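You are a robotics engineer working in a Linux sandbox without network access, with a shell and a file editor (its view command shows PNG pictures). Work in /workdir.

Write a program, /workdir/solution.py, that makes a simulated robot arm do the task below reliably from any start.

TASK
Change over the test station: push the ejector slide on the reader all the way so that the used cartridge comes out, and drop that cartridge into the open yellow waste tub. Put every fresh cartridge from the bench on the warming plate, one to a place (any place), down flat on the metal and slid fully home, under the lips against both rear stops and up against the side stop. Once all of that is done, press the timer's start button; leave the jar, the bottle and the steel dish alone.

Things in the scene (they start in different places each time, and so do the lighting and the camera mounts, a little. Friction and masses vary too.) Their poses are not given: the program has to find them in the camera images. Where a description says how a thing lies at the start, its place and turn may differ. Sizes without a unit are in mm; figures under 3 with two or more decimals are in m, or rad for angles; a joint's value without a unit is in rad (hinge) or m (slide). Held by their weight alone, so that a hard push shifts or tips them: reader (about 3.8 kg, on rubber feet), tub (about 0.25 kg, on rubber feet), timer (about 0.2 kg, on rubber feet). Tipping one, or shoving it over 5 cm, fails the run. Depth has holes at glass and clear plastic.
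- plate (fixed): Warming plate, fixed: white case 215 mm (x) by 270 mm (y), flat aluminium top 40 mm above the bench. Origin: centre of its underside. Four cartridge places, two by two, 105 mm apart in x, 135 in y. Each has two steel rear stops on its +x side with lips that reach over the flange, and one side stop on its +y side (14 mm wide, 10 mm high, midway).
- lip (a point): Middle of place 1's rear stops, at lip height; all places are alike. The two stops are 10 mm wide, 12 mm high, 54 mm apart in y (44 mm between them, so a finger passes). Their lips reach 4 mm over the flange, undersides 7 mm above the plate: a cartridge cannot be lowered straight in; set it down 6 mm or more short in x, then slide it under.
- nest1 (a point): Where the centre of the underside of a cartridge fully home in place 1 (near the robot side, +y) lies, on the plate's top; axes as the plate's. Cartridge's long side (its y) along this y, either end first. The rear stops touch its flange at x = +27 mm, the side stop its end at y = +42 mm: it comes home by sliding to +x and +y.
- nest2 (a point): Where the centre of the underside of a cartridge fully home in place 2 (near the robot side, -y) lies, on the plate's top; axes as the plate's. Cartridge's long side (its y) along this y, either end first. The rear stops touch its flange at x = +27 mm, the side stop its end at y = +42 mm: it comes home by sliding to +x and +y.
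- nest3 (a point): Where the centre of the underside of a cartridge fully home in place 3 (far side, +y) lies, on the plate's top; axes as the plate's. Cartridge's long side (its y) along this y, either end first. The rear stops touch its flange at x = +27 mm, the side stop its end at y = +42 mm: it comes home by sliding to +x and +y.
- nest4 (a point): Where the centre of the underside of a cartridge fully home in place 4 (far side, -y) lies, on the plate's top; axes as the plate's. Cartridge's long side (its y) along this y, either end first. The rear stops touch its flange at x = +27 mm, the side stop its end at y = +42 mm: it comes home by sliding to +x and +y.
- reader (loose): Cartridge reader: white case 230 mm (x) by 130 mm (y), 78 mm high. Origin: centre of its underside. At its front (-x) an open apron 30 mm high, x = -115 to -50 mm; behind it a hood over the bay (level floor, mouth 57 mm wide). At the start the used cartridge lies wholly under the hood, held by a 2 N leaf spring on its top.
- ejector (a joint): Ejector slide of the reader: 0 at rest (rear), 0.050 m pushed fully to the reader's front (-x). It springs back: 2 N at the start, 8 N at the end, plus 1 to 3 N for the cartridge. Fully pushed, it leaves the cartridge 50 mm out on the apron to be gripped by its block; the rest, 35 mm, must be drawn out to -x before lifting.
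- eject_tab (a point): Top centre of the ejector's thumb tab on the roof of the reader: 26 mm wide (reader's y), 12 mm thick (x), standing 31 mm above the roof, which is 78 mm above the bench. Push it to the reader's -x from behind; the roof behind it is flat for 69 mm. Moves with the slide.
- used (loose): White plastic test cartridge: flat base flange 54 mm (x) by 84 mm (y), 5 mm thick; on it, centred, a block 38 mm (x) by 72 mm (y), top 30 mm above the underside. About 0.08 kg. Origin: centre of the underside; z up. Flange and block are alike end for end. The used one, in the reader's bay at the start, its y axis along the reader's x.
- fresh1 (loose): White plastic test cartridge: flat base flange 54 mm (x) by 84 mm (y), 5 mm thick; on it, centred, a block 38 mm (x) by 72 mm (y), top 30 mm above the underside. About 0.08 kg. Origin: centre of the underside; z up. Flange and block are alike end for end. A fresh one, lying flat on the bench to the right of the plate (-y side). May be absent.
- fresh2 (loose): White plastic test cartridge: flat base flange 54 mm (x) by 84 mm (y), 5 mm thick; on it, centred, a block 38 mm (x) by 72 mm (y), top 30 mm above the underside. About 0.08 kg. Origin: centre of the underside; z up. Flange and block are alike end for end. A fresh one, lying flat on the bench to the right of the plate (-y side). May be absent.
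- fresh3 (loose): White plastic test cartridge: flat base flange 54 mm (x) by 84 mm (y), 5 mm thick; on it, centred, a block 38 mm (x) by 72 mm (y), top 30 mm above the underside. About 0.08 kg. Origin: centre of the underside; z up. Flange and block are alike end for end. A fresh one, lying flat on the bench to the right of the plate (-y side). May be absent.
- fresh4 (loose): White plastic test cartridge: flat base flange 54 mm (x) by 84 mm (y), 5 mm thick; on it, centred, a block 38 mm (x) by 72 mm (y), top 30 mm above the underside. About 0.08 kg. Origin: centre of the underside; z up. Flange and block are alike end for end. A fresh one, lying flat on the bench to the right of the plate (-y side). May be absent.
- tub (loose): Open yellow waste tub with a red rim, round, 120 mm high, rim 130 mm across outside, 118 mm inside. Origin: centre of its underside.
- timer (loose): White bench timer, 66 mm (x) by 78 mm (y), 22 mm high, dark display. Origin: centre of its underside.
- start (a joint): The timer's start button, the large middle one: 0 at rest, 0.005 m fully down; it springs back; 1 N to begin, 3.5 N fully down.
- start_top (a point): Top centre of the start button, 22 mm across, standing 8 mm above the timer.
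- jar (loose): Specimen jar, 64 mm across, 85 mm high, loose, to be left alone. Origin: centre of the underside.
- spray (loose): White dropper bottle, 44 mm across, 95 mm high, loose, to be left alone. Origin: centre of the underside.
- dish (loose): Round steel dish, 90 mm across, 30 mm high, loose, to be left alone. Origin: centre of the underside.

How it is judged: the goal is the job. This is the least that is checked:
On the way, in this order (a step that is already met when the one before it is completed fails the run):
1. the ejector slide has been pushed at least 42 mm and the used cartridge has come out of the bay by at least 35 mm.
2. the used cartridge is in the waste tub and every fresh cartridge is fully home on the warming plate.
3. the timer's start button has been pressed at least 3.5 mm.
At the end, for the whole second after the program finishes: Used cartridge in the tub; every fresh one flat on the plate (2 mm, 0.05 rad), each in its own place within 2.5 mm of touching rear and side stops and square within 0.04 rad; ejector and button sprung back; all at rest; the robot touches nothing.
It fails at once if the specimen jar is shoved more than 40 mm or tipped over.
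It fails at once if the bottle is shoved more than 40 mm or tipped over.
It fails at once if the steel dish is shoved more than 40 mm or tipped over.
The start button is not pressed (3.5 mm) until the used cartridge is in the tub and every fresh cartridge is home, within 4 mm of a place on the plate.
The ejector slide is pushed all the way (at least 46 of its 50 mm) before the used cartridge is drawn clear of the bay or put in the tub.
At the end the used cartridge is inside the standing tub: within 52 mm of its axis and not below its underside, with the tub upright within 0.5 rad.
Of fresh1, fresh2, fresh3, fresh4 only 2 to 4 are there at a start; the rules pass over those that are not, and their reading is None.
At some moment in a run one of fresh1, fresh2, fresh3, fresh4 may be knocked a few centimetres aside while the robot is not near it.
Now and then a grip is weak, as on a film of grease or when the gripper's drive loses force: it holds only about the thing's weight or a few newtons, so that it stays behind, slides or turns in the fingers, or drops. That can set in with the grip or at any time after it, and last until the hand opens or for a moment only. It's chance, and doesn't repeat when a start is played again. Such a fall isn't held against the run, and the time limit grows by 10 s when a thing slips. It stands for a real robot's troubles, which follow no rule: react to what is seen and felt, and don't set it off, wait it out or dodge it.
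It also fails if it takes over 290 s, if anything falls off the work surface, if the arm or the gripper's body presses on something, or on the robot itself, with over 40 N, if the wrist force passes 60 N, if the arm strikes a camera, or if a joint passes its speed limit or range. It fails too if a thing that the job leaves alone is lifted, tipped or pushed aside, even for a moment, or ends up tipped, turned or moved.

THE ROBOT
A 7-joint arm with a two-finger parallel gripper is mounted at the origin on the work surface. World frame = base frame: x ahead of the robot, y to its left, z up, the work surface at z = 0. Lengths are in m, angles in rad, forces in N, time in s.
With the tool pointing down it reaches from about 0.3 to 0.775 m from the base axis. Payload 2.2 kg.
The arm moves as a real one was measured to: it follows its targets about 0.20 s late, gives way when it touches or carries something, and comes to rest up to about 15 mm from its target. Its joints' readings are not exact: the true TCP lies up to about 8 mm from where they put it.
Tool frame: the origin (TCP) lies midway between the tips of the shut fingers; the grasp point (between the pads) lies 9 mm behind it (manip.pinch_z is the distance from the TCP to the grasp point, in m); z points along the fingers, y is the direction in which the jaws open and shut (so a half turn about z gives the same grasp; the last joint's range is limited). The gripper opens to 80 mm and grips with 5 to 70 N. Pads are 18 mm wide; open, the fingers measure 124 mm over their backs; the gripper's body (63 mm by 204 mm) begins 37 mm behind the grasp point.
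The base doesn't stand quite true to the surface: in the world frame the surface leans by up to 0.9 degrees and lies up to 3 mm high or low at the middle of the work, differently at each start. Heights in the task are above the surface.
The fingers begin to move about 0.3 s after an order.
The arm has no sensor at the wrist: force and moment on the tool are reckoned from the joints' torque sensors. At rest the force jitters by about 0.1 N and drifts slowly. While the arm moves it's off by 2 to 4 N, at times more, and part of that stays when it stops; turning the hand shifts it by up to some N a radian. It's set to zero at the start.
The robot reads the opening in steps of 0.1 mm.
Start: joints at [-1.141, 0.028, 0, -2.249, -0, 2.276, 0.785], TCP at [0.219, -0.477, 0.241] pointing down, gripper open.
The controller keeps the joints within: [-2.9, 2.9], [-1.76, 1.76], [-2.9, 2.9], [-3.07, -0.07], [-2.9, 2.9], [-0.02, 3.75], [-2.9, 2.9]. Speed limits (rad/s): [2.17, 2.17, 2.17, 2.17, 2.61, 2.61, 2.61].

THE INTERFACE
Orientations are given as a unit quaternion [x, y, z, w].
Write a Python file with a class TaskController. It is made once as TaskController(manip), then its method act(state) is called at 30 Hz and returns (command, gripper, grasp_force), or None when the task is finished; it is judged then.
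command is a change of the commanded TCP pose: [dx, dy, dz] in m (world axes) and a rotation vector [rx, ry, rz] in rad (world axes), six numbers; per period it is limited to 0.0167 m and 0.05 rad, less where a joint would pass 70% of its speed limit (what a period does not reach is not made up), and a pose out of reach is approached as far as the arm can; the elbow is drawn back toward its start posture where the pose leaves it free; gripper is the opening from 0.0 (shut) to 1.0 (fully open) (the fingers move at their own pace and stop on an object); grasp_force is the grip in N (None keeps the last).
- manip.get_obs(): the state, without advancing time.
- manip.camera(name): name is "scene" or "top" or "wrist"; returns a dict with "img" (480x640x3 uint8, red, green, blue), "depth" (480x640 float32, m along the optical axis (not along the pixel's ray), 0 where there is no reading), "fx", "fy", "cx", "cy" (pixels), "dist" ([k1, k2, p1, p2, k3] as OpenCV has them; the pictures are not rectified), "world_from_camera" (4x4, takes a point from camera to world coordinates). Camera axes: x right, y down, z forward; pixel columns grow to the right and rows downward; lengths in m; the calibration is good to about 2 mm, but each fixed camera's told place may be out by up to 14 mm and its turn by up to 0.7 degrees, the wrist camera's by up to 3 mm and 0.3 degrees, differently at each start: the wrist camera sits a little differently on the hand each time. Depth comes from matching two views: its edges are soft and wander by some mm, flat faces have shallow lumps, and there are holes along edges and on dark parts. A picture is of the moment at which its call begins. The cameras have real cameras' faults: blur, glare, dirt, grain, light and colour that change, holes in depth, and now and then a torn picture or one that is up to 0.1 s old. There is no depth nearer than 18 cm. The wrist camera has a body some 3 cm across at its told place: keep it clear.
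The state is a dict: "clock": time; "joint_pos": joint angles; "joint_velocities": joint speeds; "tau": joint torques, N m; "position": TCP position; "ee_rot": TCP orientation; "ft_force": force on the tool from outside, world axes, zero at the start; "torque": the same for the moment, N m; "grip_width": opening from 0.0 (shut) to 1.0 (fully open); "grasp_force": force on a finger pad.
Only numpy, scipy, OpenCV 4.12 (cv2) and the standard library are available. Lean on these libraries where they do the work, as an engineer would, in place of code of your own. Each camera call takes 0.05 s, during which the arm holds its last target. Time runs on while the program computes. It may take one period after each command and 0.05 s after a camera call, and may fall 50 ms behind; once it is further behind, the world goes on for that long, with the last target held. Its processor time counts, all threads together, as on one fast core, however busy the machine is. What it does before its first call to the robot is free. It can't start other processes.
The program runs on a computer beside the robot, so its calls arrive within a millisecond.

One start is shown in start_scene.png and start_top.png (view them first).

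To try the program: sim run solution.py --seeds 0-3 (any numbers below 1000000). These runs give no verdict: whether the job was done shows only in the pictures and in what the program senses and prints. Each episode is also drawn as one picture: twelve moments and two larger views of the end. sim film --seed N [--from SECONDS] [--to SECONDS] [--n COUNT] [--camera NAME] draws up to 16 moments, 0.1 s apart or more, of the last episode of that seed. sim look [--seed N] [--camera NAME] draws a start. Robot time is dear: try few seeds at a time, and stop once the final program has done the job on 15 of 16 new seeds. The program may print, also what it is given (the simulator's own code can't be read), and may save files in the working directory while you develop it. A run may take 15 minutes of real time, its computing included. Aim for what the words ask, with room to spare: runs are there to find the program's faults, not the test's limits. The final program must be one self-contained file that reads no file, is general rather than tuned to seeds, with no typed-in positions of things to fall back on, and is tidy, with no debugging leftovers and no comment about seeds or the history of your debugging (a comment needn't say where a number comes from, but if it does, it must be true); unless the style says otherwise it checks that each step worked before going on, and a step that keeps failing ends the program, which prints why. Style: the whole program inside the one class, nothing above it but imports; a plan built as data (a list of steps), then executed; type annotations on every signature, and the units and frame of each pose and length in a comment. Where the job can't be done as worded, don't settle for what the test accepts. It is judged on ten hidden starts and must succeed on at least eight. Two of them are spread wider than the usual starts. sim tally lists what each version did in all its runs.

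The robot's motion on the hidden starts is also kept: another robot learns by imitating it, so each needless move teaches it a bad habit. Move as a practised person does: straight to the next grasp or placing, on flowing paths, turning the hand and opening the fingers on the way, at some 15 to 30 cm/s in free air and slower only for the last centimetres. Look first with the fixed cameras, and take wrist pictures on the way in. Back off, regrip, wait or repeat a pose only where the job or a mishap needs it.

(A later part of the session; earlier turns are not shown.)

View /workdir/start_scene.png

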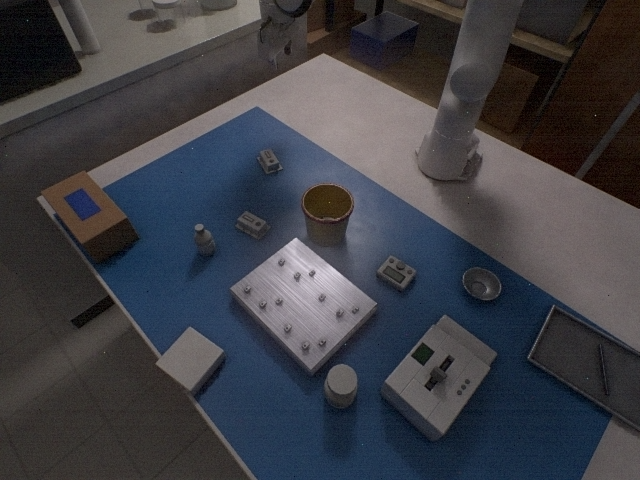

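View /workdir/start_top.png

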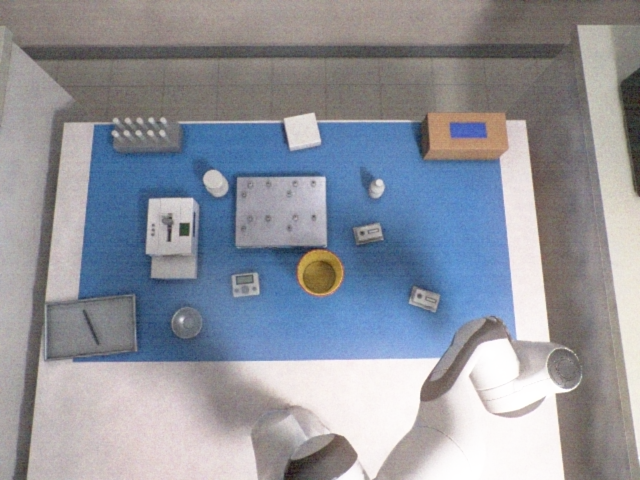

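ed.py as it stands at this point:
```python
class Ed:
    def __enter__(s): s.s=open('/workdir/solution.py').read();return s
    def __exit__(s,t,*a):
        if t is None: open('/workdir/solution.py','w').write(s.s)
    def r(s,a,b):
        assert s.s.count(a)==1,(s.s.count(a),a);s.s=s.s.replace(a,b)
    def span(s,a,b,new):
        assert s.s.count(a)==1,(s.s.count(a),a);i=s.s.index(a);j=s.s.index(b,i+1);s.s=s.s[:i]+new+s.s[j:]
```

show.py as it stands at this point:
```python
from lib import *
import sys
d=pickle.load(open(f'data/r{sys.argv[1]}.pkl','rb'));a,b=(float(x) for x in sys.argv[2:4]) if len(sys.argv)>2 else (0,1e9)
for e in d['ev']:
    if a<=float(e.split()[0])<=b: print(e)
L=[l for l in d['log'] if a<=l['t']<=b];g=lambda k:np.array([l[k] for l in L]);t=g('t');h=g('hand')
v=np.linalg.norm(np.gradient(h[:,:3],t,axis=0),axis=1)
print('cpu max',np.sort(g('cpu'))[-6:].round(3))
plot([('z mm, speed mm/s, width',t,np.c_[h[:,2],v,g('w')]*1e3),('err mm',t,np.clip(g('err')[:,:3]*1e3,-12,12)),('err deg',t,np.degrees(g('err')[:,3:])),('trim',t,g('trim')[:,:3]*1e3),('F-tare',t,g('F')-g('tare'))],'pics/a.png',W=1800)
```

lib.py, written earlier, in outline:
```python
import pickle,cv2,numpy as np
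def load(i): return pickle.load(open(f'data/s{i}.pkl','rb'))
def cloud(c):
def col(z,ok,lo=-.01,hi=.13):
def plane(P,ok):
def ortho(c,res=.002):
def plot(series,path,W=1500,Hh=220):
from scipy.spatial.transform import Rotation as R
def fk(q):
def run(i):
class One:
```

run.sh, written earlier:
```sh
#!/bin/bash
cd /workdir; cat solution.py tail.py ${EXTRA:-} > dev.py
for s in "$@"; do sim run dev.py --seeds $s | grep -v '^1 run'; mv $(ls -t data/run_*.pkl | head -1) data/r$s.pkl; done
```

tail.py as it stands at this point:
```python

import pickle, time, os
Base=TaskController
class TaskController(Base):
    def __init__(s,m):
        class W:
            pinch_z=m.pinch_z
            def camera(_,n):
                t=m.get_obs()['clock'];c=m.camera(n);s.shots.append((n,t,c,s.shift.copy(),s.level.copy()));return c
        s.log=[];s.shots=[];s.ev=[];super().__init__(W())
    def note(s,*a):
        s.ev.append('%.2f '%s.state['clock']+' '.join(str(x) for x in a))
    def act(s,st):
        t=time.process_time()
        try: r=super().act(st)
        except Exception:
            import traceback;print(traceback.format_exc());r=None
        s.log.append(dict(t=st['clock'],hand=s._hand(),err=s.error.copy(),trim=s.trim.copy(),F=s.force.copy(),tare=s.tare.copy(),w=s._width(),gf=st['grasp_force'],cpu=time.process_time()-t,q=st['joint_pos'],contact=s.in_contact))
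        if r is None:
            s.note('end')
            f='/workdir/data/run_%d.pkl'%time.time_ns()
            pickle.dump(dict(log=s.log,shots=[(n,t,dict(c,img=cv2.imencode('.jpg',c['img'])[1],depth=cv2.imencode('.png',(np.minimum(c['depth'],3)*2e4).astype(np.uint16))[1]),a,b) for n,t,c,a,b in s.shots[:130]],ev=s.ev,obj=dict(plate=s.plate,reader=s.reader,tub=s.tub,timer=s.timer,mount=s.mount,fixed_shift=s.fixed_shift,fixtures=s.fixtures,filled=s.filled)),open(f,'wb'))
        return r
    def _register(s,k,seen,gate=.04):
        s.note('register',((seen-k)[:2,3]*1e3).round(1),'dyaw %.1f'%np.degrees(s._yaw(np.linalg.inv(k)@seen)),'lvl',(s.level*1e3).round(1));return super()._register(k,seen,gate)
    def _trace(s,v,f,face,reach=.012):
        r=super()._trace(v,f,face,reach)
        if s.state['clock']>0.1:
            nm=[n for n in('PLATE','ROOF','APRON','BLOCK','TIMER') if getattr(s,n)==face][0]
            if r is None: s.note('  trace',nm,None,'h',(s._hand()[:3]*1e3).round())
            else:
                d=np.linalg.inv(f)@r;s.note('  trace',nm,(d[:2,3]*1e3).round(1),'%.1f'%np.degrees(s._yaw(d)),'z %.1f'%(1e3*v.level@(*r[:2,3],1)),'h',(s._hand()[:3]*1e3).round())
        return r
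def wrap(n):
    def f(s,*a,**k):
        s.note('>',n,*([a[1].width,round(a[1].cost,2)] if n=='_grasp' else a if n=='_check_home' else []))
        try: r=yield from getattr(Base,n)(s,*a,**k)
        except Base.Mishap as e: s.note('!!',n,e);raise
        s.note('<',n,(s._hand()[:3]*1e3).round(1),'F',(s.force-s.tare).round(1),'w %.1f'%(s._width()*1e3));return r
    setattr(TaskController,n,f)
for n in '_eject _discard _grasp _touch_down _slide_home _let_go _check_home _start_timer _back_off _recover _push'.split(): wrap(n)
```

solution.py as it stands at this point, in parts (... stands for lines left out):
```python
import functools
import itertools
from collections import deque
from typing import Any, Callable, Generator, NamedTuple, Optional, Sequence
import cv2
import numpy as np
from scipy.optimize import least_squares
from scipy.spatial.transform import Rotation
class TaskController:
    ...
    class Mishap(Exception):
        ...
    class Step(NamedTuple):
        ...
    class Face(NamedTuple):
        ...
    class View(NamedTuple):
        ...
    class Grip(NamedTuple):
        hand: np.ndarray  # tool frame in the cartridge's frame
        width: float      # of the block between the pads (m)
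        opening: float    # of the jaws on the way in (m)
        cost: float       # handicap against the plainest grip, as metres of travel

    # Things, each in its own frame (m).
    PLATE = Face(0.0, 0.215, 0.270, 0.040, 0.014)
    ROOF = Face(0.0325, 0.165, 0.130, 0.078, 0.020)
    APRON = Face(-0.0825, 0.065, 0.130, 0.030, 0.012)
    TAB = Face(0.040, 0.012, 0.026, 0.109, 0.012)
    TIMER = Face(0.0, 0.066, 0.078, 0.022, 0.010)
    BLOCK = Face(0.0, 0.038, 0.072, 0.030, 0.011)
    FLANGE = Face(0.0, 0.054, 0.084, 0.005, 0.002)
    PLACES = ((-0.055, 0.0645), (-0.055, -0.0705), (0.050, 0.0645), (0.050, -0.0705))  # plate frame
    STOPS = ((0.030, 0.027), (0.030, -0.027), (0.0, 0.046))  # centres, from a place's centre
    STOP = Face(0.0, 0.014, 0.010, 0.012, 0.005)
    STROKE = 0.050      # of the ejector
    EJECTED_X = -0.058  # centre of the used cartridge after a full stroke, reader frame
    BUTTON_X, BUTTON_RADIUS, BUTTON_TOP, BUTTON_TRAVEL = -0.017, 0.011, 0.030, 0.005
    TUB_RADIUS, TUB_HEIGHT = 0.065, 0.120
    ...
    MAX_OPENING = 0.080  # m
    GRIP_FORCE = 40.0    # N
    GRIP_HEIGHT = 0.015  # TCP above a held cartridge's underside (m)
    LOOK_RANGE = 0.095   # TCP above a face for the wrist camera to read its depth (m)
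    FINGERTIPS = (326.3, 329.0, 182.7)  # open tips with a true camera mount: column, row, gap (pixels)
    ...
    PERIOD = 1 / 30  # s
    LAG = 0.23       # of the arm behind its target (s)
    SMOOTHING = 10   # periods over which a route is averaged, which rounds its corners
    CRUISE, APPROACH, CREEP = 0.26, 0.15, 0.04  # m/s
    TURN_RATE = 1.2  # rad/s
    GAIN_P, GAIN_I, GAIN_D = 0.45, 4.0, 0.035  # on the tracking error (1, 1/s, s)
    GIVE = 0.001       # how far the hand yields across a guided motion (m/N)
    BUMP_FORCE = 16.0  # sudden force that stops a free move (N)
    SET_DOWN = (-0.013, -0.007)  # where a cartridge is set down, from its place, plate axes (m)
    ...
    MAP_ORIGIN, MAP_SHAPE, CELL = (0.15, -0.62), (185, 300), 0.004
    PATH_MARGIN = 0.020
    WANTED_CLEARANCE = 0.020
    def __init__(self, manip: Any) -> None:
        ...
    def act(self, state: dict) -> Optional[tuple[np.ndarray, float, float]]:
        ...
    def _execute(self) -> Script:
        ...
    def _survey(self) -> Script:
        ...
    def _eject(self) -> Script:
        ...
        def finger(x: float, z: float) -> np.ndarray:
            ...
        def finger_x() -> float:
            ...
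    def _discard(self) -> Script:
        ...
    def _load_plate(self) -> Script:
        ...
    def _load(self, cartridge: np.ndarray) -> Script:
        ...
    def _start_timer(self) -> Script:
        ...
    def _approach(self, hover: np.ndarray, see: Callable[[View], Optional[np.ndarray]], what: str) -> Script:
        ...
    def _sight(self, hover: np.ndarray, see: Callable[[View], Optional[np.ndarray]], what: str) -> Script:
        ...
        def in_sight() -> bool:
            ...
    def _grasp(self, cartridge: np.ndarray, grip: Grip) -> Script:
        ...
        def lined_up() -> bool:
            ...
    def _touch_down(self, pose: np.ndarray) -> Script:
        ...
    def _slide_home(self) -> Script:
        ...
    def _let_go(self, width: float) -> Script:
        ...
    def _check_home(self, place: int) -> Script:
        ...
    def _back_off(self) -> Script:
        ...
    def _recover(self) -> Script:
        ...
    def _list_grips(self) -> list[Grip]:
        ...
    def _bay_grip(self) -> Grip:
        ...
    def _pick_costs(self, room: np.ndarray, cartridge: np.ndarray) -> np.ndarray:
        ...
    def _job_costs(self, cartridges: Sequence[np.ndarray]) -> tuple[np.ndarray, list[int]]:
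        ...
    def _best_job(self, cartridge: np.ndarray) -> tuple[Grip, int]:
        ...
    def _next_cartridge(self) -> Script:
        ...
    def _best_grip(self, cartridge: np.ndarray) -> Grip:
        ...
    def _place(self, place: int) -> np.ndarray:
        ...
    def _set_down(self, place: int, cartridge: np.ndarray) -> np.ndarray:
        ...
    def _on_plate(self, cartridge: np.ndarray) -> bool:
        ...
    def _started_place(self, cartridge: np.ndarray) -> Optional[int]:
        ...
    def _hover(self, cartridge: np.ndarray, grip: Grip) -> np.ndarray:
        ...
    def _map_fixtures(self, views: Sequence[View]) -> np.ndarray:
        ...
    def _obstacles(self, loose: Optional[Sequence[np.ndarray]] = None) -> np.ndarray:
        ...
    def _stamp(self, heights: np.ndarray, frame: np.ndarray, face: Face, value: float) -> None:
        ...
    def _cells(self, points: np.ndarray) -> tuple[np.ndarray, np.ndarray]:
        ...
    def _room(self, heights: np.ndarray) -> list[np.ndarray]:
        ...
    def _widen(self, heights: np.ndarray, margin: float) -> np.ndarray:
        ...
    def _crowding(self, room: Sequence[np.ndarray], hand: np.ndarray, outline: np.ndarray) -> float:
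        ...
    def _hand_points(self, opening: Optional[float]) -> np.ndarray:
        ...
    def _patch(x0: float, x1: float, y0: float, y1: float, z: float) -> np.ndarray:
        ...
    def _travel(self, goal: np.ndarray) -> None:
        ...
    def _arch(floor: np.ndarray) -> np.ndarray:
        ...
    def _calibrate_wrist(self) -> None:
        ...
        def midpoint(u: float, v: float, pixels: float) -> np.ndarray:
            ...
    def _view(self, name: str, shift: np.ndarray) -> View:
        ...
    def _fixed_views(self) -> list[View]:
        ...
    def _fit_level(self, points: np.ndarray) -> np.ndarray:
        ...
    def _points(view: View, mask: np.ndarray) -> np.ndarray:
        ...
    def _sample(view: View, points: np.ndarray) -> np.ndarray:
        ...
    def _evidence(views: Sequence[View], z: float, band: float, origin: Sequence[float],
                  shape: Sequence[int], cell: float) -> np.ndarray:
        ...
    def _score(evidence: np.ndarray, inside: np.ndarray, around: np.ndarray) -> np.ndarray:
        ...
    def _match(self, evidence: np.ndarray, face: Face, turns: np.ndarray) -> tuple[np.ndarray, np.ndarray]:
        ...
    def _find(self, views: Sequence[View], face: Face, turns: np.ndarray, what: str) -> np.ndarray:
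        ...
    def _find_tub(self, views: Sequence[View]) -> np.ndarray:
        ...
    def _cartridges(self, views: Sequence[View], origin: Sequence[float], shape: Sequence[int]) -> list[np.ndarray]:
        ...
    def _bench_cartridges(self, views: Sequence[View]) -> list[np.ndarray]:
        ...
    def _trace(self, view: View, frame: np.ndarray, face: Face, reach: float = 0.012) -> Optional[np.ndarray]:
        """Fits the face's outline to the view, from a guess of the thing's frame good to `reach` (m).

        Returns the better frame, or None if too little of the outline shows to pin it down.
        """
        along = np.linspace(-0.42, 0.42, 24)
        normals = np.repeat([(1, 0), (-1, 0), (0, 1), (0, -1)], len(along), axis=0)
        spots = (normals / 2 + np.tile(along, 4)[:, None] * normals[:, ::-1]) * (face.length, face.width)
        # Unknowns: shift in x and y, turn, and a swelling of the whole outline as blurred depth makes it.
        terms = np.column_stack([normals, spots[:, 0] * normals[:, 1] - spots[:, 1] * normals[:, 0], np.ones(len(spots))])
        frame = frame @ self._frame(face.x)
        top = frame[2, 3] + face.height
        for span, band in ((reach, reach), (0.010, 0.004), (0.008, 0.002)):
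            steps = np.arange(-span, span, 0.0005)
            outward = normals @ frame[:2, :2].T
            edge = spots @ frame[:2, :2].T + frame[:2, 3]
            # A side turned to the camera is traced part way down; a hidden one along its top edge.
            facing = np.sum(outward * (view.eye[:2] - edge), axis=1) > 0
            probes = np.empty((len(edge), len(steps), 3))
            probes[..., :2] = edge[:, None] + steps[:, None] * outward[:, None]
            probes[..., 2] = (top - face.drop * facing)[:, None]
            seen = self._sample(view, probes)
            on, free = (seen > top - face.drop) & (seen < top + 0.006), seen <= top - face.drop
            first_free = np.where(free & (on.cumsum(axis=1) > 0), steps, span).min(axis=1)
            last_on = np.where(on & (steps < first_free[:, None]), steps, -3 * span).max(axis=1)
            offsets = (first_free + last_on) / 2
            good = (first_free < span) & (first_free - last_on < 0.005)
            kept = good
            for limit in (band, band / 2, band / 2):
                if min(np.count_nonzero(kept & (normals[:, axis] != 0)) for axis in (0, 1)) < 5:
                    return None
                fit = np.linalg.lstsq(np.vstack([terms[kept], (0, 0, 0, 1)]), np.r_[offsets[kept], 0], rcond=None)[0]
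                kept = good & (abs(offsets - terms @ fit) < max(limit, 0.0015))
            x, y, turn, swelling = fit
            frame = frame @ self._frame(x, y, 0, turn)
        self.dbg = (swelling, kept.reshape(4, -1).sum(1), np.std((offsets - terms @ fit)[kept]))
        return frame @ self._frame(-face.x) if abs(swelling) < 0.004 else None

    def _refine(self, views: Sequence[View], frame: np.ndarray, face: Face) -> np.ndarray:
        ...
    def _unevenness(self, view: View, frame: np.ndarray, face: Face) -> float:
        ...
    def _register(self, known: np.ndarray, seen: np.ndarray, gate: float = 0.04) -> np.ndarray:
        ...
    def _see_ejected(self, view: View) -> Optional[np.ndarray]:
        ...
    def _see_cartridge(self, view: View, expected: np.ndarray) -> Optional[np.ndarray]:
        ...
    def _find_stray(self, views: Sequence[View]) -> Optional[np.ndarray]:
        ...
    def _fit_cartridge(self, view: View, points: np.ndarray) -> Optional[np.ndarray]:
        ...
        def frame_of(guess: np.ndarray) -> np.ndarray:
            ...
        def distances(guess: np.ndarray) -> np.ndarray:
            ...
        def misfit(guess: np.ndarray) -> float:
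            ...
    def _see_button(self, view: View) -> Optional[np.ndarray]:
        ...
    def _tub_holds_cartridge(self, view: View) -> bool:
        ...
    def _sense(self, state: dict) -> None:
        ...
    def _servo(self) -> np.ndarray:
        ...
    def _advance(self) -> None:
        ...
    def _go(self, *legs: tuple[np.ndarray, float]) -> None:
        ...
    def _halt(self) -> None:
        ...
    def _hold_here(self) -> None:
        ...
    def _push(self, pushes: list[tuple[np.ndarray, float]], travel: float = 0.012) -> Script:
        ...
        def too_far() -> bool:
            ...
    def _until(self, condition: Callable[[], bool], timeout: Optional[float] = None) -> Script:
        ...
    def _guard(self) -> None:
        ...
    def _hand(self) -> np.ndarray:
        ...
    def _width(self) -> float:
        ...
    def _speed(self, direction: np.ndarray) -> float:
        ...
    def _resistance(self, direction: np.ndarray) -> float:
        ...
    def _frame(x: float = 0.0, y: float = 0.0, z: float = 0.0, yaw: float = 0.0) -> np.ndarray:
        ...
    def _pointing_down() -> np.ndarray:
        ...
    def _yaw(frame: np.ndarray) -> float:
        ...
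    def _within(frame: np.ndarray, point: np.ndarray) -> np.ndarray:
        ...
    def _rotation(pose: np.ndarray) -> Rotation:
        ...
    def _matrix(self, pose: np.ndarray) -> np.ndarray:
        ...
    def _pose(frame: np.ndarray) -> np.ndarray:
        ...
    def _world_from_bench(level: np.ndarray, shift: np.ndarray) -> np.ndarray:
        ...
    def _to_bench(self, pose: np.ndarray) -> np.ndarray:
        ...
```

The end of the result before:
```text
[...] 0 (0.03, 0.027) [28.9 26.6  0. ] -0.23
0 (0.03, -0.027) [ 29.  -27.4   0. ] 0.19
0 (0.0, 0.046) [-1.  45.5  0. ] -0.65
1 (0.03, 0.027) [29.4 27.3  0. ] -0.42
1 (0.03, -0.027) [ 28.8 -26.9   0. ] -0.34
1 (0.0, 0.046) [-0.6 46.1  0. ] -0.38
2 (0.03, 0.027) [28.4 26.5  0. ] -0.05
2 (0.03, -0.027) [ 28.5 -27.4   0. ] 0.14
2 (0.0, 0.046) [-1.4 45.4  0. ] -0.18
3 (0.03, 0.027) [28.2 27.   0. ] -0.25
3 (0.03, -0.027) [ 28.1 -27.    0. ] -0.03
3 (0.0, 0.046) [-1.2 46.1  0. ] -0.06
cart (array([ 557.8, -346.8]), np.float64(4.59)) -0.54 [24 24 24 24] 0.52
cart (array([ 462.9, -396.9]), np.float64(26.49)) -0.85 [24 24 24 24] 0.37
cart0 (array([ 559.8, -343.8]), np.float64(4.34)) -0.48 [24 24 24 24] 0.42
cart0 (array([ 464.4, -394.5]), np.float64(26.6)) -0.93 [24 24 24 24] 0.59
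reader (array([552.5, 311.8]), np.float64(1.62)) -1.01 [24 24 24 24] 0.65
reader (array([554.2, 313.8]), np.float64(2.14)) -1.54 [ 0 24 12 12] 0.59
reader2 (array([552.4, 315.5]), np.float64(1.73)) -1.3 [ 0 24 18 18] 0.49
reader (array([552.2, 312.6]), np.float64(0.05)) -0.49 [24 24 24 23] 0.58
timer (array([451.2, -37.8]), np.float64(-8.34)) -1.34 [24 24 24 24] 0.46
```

```bash
cd /workdir; python3 - <<'E'
from ed import Ed
with Ed() as e:
    e.r("PLATE = Face(0.0, 0.215, 0.270, 0.040, 0.014)","PLATE = Face(0.0, 0.210, 0.265, 0.040, 0.014)  # the aluminium top, a little inside the case")
    e.r("((-0.055, 0.0645), (-0.055, -0.0705), (0.050, 0.0645), (0.050, -0.0705))","((-0.056, 0.0643), (-0.056, -0.0707), (0.049, 0.0643), (0.049, -0.0707))")
    e.r("        self.dbg = (swelling, kept.reshape(4, -1).sum(1), np.std((offsets - terms @ fit)[kept]))\n","")
s=open('tail.py').read()
s=s.replace("        s.log.append(dict(","""        if os.path.exists('/workdir/SNAP'):
            if s.opening==0 and s.in_contact and s.lost is not None and s.held is None and not getattr(s,'sn',0) and s._width()>.05 and s.guide is None and st['clock']>getattr(s,'t0',1e9)+.2:
                s.manip.camera('wrist');s.sn=1;s.note('SNAP a')
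            if s.opening>0: s.t0=st['clock']
            if s.held is not None and getattr(s,'sn',0): s.manip.camera('wrist');s.sn=0;s.note('SNAP b')
        s.log.append(dict(""")
s+='''
_sl=TaskController._slide_home
def sl(s):
    r=yield from _sl(s)
    c=s._matrix(s._hand())@np.linalg.inv(s.held.hand)
    s.note('SEAT',min((s._within(s._place(p),c[:3,3])*1e3 for p in range(4)),key=np.linalg.norm).round(1));return r
TaskController._slide_home=sl
'''
open('tail.py','w').write(s)
E
touch SNAP; ./run.sh 0; python3 show.py 0
```

View /workdir/pics/a.png

```text
seed 0: ran (51.91 s, 0.28 s of it while the program computed)
  peaks (forces smoothed over 0.04 s; joint_speed as a share of its limit): {'wrist_N': 12.79, 'joint_speed': 0.39}
  printed:
    Done: used cartridge in the tub, 4 fresh ones home, timer started.
seed 0 drawn, picture: /workdir/pics/film_20_0.png
0.45 > _eject
3.98   trace ROOF [7.  2.2] 1.7 z 12.7 h [600. 267. 186.]
4.07   trace ROOF [7.6 2.4] 1.6 z 12.5 h [608. 283. 183.]
4.07 register [7.6 2.4] dyaw 1.6 lvl [19.7 16.2 -3.6]
7.62   trace APRON [-1.9  2.2] -0.2 z 13.3 h [526. 311. 152.]
7.62   trace BLOCK [0.4 1.1] 2.3 z 12.3 h [526. 311. 152.]
7.70   trace APRON [-0.6  0.7] 0.3 z 13.5 h [513. 309. 152.]
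7.70   trace BLOCK [-1.2  0.7] -2.0 z 12.5 h [513. 309. 152.]
7.70 < _eject [513.2 308.6 150.5] F [ 0.3  0.9 -0.2] w 11.2
7.70 > _discard
7.70 > _grasp 0.038 0.0
9.52 SNAP a
9.93 < _grasp [481.  308.2  44. ] F [-0.3 -1.2 -0.4] w 37.6
9.93 SNAP b
12.75 < _discard [399.1 133.1 146.2] F [-0.3  0.2  0.2] w 60.5
14.23   trace BLOCK [0.4 1.6] 4.2 z 8.7 h [ 456. -141.  129.]
14.32   trace BLOCK [-0.2  1.4] 4.0 z 8.5 h [ 459. -160.  126.]
14.32 register [ 4.  -6.6] dyaw -5.4 lvl [14.6 -0.2  1.6]
14.32 > _grasp 0.072 0.25
16.00 SNAP a
16.25 < _grasp [ 465.2 -184.1   14. ] F [ 0.4  1.7 -0.6] w 71.3
16.25 SNAP b
17.73   trace PLATE [-3.2  4.7] 0.8 z 11.3 h [545.  37. 131.]
17.82   trace PLATE [-2.7  4.6] 0.8 z 11.2 h [552.  54. 134.]
17.82 register [-2.3  4.8] dyaw 0.8 lvl [18.1  7.9 -0.3]
17.82 > _touch_down
19.07 < _touch_down [565.9  74.2  54.6] F [-1.4 -0.5  3.6] w 71.3
19.07 > _slide_home
19.07 > _push
20.17 < _push [580.3  80.2  55. ] F [-8.  -5.7  6.3] w 71.3
20.17 < _slide_home [580.3  80.2  55. ] F [-8.  -5.7  6.3] w 71.3
20.17 SEAT [ 3.6  0.6 -0. ]
20.17 > _let_go
20.57 < _let_go [582.   82.2  55.7] F [-0.7  0.5  0.7] w 77.2
20.57 > _check_home 0
21.43   trace PLATE [ 1.  -0.4] -0.1 z 11.0 h [584.  59. 160.]
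21.43   trace BLOCK [ 0.5 -0.9] 0.1 z 10.5 h [584.  59. 160.]
21.43 < _check_home [583.6  59.4 159.8] F [0.6 1.  0.1] w 80.0
22.68   trace BLOCK [1.9 0. ] -3.0 z 9.0 h [ 577. -150.  136.]
22.77   trace BLOCK [ 1.1 -0. ] -2.8 z 8.8 h [ 578. -167.  132.]
22.77 register [ 1.  -7.7] dyaw -0.3 lvl [19.3 -3.  -2.9]
22.77 > _grasp 0.038 0.0
24.25 SNAP a
24.67 < _grasp [ 580.  -192.3   14.9] F [ 0.9 -0.  -0.2] w 37.4
24.67 SNAP b
26.15   trace PLATE None h [650.  28. 132.]
26.23   trace PLATE None h [656.  45. 133.]
26.32   trace PLATE [-2.2  1.9] 0.1 z 9.9 h [661.  56. 133.]
26.40   trace PLATE [-2.   1.4] -0.0 z 9.9 h [665.  62. 132.]
26.40 register [-1.9  1.5] dyaw -0.0 lvl [24.3  3.  -5.3]
26.40 > _touch_down
27.55 < _touch_down [669.2  65.8  55.2] F [0.6 1.  3.7] w 37.4
27.55 > _slide_home
27.55 > _push
28.48 < _push [679.8  71.2  55.5] F [-8.8 -5.8  6.1] w 37.4
28.48 < _slide_home [679.8  71.2  55.5] F [-8.8 -5.8  6.1] w 37.4
28.48 SEAT [-1.6 -1.1  0.5]
28.48 > _let_go
28.88 < _let_go [682.2  73.6  56.2] F [-1.4  0.   0.3] w 43.6
28.88 > _check_home 2
29.75   trace PLATE [ 0.2 -0.1] -0.2 z 9.6 h [676.  50. 160.]
29.75   trace BLOCK [-0.6 -0.6] 0.1 z 11.1 h [676.  50. 160.]
29.75 < _check_home [675.8  50.  159.6] F [0.8 0.6 0.8] w 53.9
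31.53   trace BLOCK [-0.7  0.1] -1.7 z 8.1 h [ 565. -299.  132.]
31.62   trace BLOCK [-1.3 -0.2] -1.5 z 7.9 h [ 562. -316.  128.]
31.62 register [-1.2 -4.4] dyaw 2.6 lvl [16.8 -7.6 -4. ]
31.62 > _grasp 0.038 0.0
33.10 SNAP a
33.52 < _grasp [ 559.9 -338.7   15.1] F [-1.1 -0.2  1.8] w 37.4
33.52 SNAP b
35.03   trace PLATE [-3.5  1. ] -0.1 z 8.9 h [ 639. -102.  126.]
35.12   trace PLATE [-3.   0.9] 0.0 z 9.0 h [646. -86. 131.]
35.12 register [-2.9  1.1] dyaw 0.0 lvl [22.3 -1.5 -4.9]
35.12 > _touch_down
36.17 < _touch_down [659.3 -69.1  55.5] F [0.6 0.2 4.1] w 37.4
36.17 > _slide_home
36.17 > _push
37.13 < _push [670.8 -61.7  55.7] F [-8.7 -5.4  4.8] w 37.4
37.13 < _slide_home [670.8 -61.7  55.7] F [-8.7 -5.4  4.8] w 37.4
37.13 SEAT [-0.7  0.8  0.7]
37.13 > _let_go
37.53 < _let_go [673.3 -59.9  56.6] F [-0.4 -0.6  1.2] w 43.6
37.53 > _check_home 3
38.40   trace PLATE [ 0.9 -0.1] -0.1 z 8.9 h [663. -83. 159.]
38.40   trace BLOCK [-0.7  2.2] 0.2 z 10.0 h [663. -83. 159.]
38.48   trace PLATE [ 0.8 -0.2] -0.0 z 8.9 h [657. -88. 175.]
38.48   trace BLOCK [-0.6  1.9] -0.1 z 10.1 h [657. -88. 175.]
38.57   trace PLATE [ 1.1 -0.2] 0.0 z 9.0 h [652. -91. 185.]
38.57   trace BLOCK [-0.8  1.5] -0.4 z 10.2 h [652. -91. 185.]
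38.57 < _check_home [651.7 -91.5 185.5] F [-0.2  0.4  0.8] w 53.9
40.18   trace BLOCK [2.4 0.1] -4.1 z 7.4 h [ 477. -349.  137.]
40.27   trace BLOCK [2.  0.5] -3.6 z 7.3 h [ 467. -362.  132.]
40.27 register [ 5.4 -2.6] dyaw 1.8 lvl [13.9 -7.7 -2.2]
40.27 > _grasp 0.038 0.0
41.75 SNAP a
42.17 < _grasp [ 460.8 -385.8   15. ] F [ 0.8  0.2 -1.2] w 37.4
42.17 SNAP b
43.85   trace PLATE [-7.7  4.9] 0.2 z 10.5 h [ 538. -100.  125.]
43.93   trace PLATE [-7.2  5.3] -0.1 z 10.8 h [541. -83. 129.]
43.93 register [-6.8  5.8] dyaw -0.1 lvl [21.7 -0.3 -2.7]
43.93 > _touch_down
44.88 < _touch_down [551.7 -60.8  55.6] F [-5.8  0.6 14.4] w 37.4
44.88 > _slide_home
44.88 > _push
45.75 < _push [567.6 -54.8  55.5] F [-8.2 -5.4  5.3] w 37.4
45.75 < _slide_home [567.6 -54.8  55.5] F [-8.2 -5.4  5.3] w 37.4
45.75 SEAT [ 1.  -0.   0.5]
45.75 > _let_go
46.15 < _let_go [568.1 -53.3  55.6] F [-1.  -1.   0.6] w 43.6
46.15 > _check_home 1
47.02   trace PLATE [1.5 0.4] 0.1 z 11.3 h [554. -54. 158.]
47.02   trace BLOCK [0.6 1.4] 0.4 z 10.0 h [554. -54. 158.]
47.02 < _check_home [553.5 -53.6 157.7] F [-0.1  0.8  0.2] w 53.9
47.02 > _start_timer
47.72 register [ 4.6 -1.8] dyaw 12.9 lvl [22.1  1.2 -1.1]
49.37 > _push
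49.53 < _push [436.3 -33.4  22.2] F [-3.5  1.3 12.3] w 0.4
50.40 < _start_timer [438.4 -33.5  96. ] F [ 1.   0.5 -0.5] w 0.4
50.40 end
cpu max [0.032 0.035 0.039 0.05  0.058 0.4  ]
```

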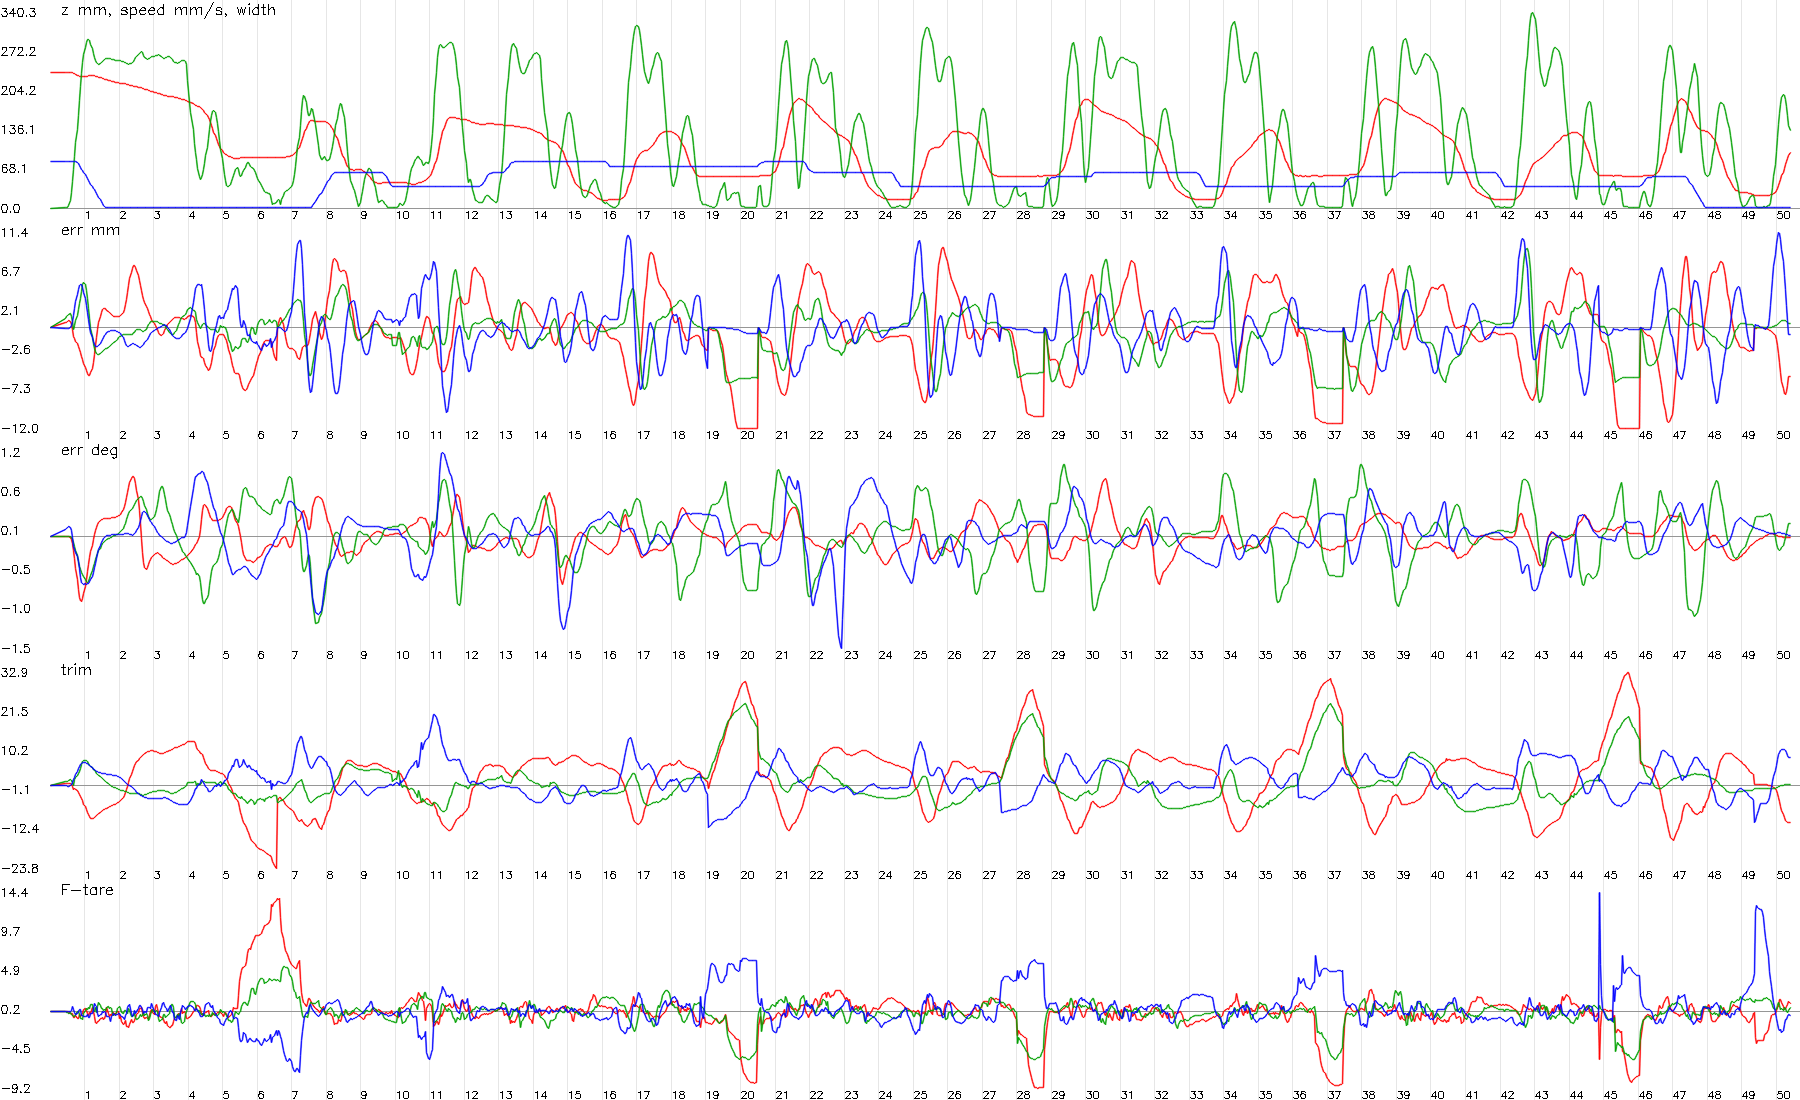

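```bash
cd /workdir; cat > snap.py <<'E'
from lib import *
import sys
rows=[]
for s in sys.argv[1:]:
    d=run(s);T=[float(e.split()[0]) for e in d['ev'] if 'SNAP' in e]
    ims=[min(d['shots'],key=lambda q:abs(q[1]-t))[2]['img'][220:440,190:460,::-1] for t in T]
    a,b=ims[0::2],ims[1::2]
    a=(a+[a[0]*0]*7)[:6];b=(b+[a[0]*0]*7)[:6];rows+=[np.hstack(a),np.hstack(b)]
cv2.imwrite('pics/b.png',np.vstack(rows))
E
python3 snap.py 0; cat > tr.py <<'E'
from lib import *
import sys
np.set_printoptions(precision=1,suppress=True,linewidth=170)
d=pickle.load(open(f'data/r{sys.argv[1]}.pkl','rb'))
for l in d['log']:
    if float(sys.argv[2])<l['t']<float(sys.argv[3]): print('%.2f'%l['t'],l['hand'][:3]*1e3,'F',l['F']-l['tare'],'trim',l['trim'][:3]*1e3,'w %.1f gf %.1f'%(l['w']*1e3,l['gf']))
E
python3 tr.py 0 48.5 50; echo; python3 tr.py 0 6.1 7.4
```

View /workdir/pics/b.png

View /workdir/pics/film_20_0.png

```text
48.53 [426.4 -30.2  65.1] F [-0.4 -0.2 -0.4] trim [ 9.4 -1.2 -6.9] w 0.4 gf 0.0
48.57 [427.6 -30.3  59.7] F [-0.5 -0.4 -0.2] trim [ 9.5 -1.5 -6.8] w 0.4 gf 0.0
48.60 [428.8 -30.4  54.7] F [-0.4  0.  -0.3] trim [ 9.5 -1.8 -6.5] w 0.4 gf 0.0
48.63 [430.  -30.6  50.1] F [-0.1  0.1 -0.8] trim [ 9.4 -1.9 -6.1] w 0.4 gf 0.0
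48.67 [431.1 -30.8  45.8] F [ 0.1  0.8 -0.7] trim [ 9.3 -2.  -5.6] w 0.4 gf 0.0
48.70 [432.1 -31.2  41.9] F [ 0.4  1.2 -0.3] trim [ 9.2 -2.1 -5. ] w 0.4 gf 0.0
48.73 [432.9 -31.6  38.5] F [ 0.6  1.2 -0.2] trim [ 9.  -2.1 -4.4] w 0.4 gf 0.0
48.77 [433.7 -32.   35.6] F [ 0.9  1.1 -0.3] trim [ 8.8 -2.  -3.8] w 0.4 gf 0.0
48.80 [434.3 -32.4  33.1] F [ 0.7  1.1 -0.3] trim [ 8.6 -1.9 -3. ] w 0.4 gf 0.0
48.83 [434.8 -32.7  31.1] F [0.5 1.2 0.1] trim [ 8.3 -1.8 -2.3] w 0.4 gf 0.0
48.87 [435.2 -33.1  29.6] F [0.5 1.4 0.3] trim [ 8.  -1.7 -1.5] w 0.4 gf 0.0
48.90 [435.5 -33.3  28.4] F [0.4 1.4 0.3] trim [ 7.6 -1.7 -1.2] w 0.4 gf 0.0
48.93 [435.8 -33.5  27.6] F [0.5 1.4 0.2] trim [ 7.3 -1.6 -0.9] w 0.4 gf 0.0
48.97 [435.9 -33.6  27. ] F [0.1 1.8 0.8] trim [ 7.1 -1.6 -0.8] w 0.4 gf 0.5
49.00 [435.9 -33.6  26.7] F [-0.3  1.5  1.4] trim [ 6.9 -1.7 -0.9] w 0.4 gf 0.6
49.03 [435.9 -33.6  26.6] F [-0.5  1.5  1.7] trim [ 6.6 -1.6 -1.1] w 0.4 gf 0.6
49.07 [436.  -33.6  26.5] F [-0.6  1.5  1.9] trim [ 6.2 -1.5 -1.4] w 0.4 gf 0.7
49.10 [436.1 -33.6  26.5] F [-0.8  1.4  2.1] trim [ 5.8 -1.5 -1.7] w 0.4 gf 0.7
49.13 [436.2 -33.6  26.4] F [-1.   1.4  2.3] trim [ 5.3 -1.4 -2. ] w 0.4 gf 0.7
49.17 [436.3 -33.5  26.1] F [-1.3  1.5  2.6] trim [ 4.9 -1.4 -2.4] w 0.4 gf 0.8
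49.20 [436.4 -33.5  25.8] F [-1.4  1.4  2.8] trim [ 4.6 -1.4 -2.7] w 0.4 gf 0.8
49.23 [436.4 -33.5  25.3] F [-1.3  1.6  3. ] trim [ 4.3 -1.3 -3. ] w 0.4 gf 1.0
49.27 [436.3 -33.5  24.6] F [-1.1  1.5  3.1] trim [ 3.9 -1.3 -3.3] w 0.4 gf 1.1
49.30 [436.3 -33.5  23.9] F [-0.7  1.2  3.4] trim [ 3.6 -1.2 -3.7] w 0.4 gf 1.3
49.33 [436.3 -33.4  23.2] F [-0.3  1.2  3.9] trim [ 3.2 -1.2 -4.2] w 0.4 gf 1.5
49.37 [436.3 -33.4  22.4] F [-0.2  1.1  4.5] trim [  0.4  -0.9 -10.8] w 0.4 gf 2.1
49.40 [436.4 -33.4  22. ] F [-3.1  1.5 12. ] trim [ 0.3 -0.9 -9.9] w 0.4 gf 8.6
49.43 [436.4 -33.4  22.1] F [-3.8  1.3 12.7] trim [ 0.5 -0.9 -9. ] w 0.4 gf 6.1
49.47 [436.3 -33.4  22.2] F [-3.5  1.3 12.5] trim [ 0.4 -0.9 -8.1] w 0.4 gf 5.9
49.50 [436.3 -33.4  22.2] F [-3.5  1.3 12.3] trim [ 0.4 -0.9 -7.2] w 0.4 gf 5.7
49.53 [436.3 -33.4  22.2] F [-3.5  1.3 12.3] trim [ 0.4 -0.9 -5. ] w 0.4 gf 5.8
49.57 [436.3 -33.4  22.2] F [-3.5  1.3 12.2] trim [ 0.4 -0.9 -5. ] w 0.4 gf 5.9
49.60 [436.3 -33.4  22.2] F [-3.5  1.3 12. ] trim [ 0.4 -0.9 -5. ] w 0.4 gf 5.7
49.63 [436.4 -33.4  22.2] F [-3.5  1.5 11.2] trim [ 0.3 -0.9 -5.1] w 0.4 gf 5.2
49.67 [436.4 -33.4  22.3] F [-2.9  1.6  9.9] trim [ 0.3 -0.9 -5.1] w 0.4 gf 4.3
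49.70 [436.4 -33.4  22.3] F [-2.7  1.6  8.9] trim [ 0.3 -0.9 -5.2] w 0.4 gf 3.9
49.73 [436.5 -33.4  22.4] F [-2.7  1.6  8. ] trim [ 0.2 -0.9 -5.1] w 0.4 gf 3.5
49.77 [436.5 -33.4  22.5] F [-2.2  1.5  6.6] trim [ 0.1 -0.9 -4.4] w 0.4 gf 2.5
49.80 [436.6 -33.5  22.6] F [-1.5  1.4  4.8] trim [ 0.  -0.9 -3.3] w 0.4 gf 1.6
49.83 [436.6 -33.5  22.8] F [-1.   1.4  3.8] trim [-0.  -0.8 -1.9] w 0.4 gf 1.6
49.87 [436.6 -33.5  23.2] F [-0.6  1.1  3. ] trim [-0.1 -0.8 -0.4] w 0.4 gf 1.5
49.90 [436.6 -33.5  24.1] F [-0.4  0.7  2.1] trim [-0.3 -0.8  1.1] w 0.4 gf 1.2
49.93 [436.7 -33.5  25.6] F [-0.4  0.3  1.1] trim [-0.5 -0.7  2.7] w 0.4 gf 0.8
49.97 [436.7 -33.6  27.8] F [-0.2  0.3 -0.1] trim [-0.8 -0.7  4.4] w 0.4 gf 0.1

6.12 [561.2 309.9  87.5] F [ 9.4  4.  -4.1] trim [-18.4  -3.9   2.2] w 0.4 gf 4.2
6.15 [559.9 309.9  87.5] F [ 9.7  3.9 -3.8] trim [-18.6  -3.9   2.5] w 0.4 gf 4.3
6.18 [558.8 309.9  87.5] F [10.   3.9 -3.6] trim [-18.8  -3.8   2.2] w 0.4 gf 4.3
6.22 [557.8 309.9  87.5] F [10.3  3.4 -3.3] trim [-19.1  -4.4   2.2] w 0.4 gf 4.4
6.25 [556.9 309.9  87.5] F [10.4  3.4 -3.5] trim [-19.4  -3.8   1.3] w 0.4 gf 4.4
6.28 [556.  309.9  87.5] F [10.5  3.5 -3.7] trim [-19.6  -3.6   0.9] w 0.4 gf 4.5
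6.32 [555.1 309.9  87.5] F [10.5  3.8 -3.4] trim [-19.8  -3.3   1.3] w 0.4 gf 4.5
6.35 [554.3 309.8  87.5] F [10.8  4.  -3.2] trim [-20.   -3.1   1. ] w 0.4 gf 4.6
6.38 [553.5 309.9  87.5] F [11.1  3.8 -2.7] trim [-20.3  -3.5   1.4] w 0.4 gf 4.6
6.42 [552.8 309.9  87.5] F [12.9  3.7 -3.8] trim [-20.7  -3.5  -1.1] w 0.4 gf 6.6
6.45 [552.7 309.8  87.5] F [12.6  3.8 -3.2] trim [-21.8  -3.1   0.6] w 0.4 gf 5.3
6.48 [552.4 309.7  87.5] F [12.9  3.9 -3. ] trim [-22.4  -2.8   0.1] w 0.4 gf 5.7
6.52 [552.1 309.6  87.5] F [13.1  3.8 -2.9] trim [-23.1  -2.8  -0.1] w 0.4 gf 5.7
6.55 [551.9 309.6  87.5] F [13.3  3.7 -2.3] trim [-23.8  -2.8   0.5] w 0.4 gf 5.9
6.58 [551.5 309.5  87.6] F [13.6  3.8 -2.9] trim [-4.5 -4.9  1.2] w 0.4 gf 6.0
6.62 [551.1 309.4  87.5] F [13.5  3.7 -2.3] trim [-3.7 -4.7  1.2] w 0.4 gf 5.9
6.65 [550.5 309.3  87.6] F [13.6  3.6 -2.6] trim [-3.3 -4.7  1.2] w 0.4 gf 6.0
6.68 [550.3 309.1  87.6] F [11.3  3.6 -3. ] trim [-3.3 -4.4  1.1] w 0.4 gf 4.4
6.72 [550.6 308.8  87.7] F [ 9.6  4.8 -3.3] trim [-3.9 -4.2  1. ] w 0.4 gf 3.8
6.75 [551.2 308.7  87.9] F [ 8.7  5.4 -4.7] trim [-4.4 -4.1  0.8] w 0.4 gf 3.6
6.78 [551.9 308.5  88.1] F [ 7.9  5.4 -5.3] trim [-5.  -3.8  0.6] w 0.4 gf 3.5
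6.82 [552.8 308.2  88.3] F [ 7.3  5.3 -5.6] trim [-5.4 -3.5  0.8] w 0.4 gf 3.4
6.85 [553.7 307.9  88.6] F [ 7.1  5.2 -5.9] trim [-5.7 -3.2  1. ] w 0.4 gf 3.3
6.88 [554.6 307.6  88.9] F [ 6.9  5.3 -6. ] trim [-6.  -2.9  1.3] w 0.4 gf 3.3
6.92 [555.5 307.2  89.3] F [ 6.5  5.  -5.9] trim [-6.3 -2.6  1.7] w 0.4 gf 3.2
6.95 [556.3 306.7  89.8] F [ 6.1  4.5 -5.7] trim [-6.5 -2.1  2.3] w 0.4 gf 3.2
6.98 [557.2 306.2  90.5] F [ 5.7  4.1 -6. ] trim [-6.8 -1.7  3.2] w 0.4 gf 3.2
7.02 [558.  305.8  91.4] F [ 5.6  3.5 -6.7] trim [-7.1 -1.2  4.5] w 0.4 gf 3.1
7.05 [558.9 305.3  92.5] F [ 5.4  2.7 -7. ] trim [-7.5 -0.8  6. ] w 0.4 gf 3.1
7.08 [559.8 304.9  93.9] F [ 5.3  2.4 -7.2] trim [-8.  -0.4  7.7] w 0.4 gf 3.0
7.12 [560.8 304.5  95.9] F [ 5.2  2.2 -7.3] trim [-8.5  0.1  9.4] w 0.4 gf 3.0
7.15 [561.7 304.2  98.4] F [ 5.2  1.7 -6.9] trim [-9.2  0.6 10.9] w 0.4 gf 3.0
7.18 [562.6 304.  101.5] F [ 5.7  1.6 -6.9] trim [-9.9  1.  12.2] w 0.4 gf 2.9
7.22 [563.2 304.  105.3] F [ 6.1  1.8 -7.3] trim [-10.4   1.3  13.5] w 0.4 gf 2.9
7.25 [563.  304.  109.7] F [ 3.8  0.9 -5.3] trim [-10.1   1.7  14.2] w 0.4 gf 0.0
7.28 [561.8 304.3 114.7] F [ 2.3  0.3 -3.5] trim [-9.8  1.7 14.2] w 0.4 gf 0.0
7.32 [560.4 305.1 120.5] F [ 1.5 -0.5 -2.4] trim [-10.3   1.   13.3] w 0.4 gf 0.0
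7.35 [558.7 306.4 126.5] F [ 1.  -0.8 -1.4] trim [-10.7   0.   11.9] w 0.4 gf 0.0
7.38 [556.6 307.9 132.6] F [ 0.9 -0.6 -0.6] trim [-11.1  -1.1  10.4] w 0.4 gf 0.0
```

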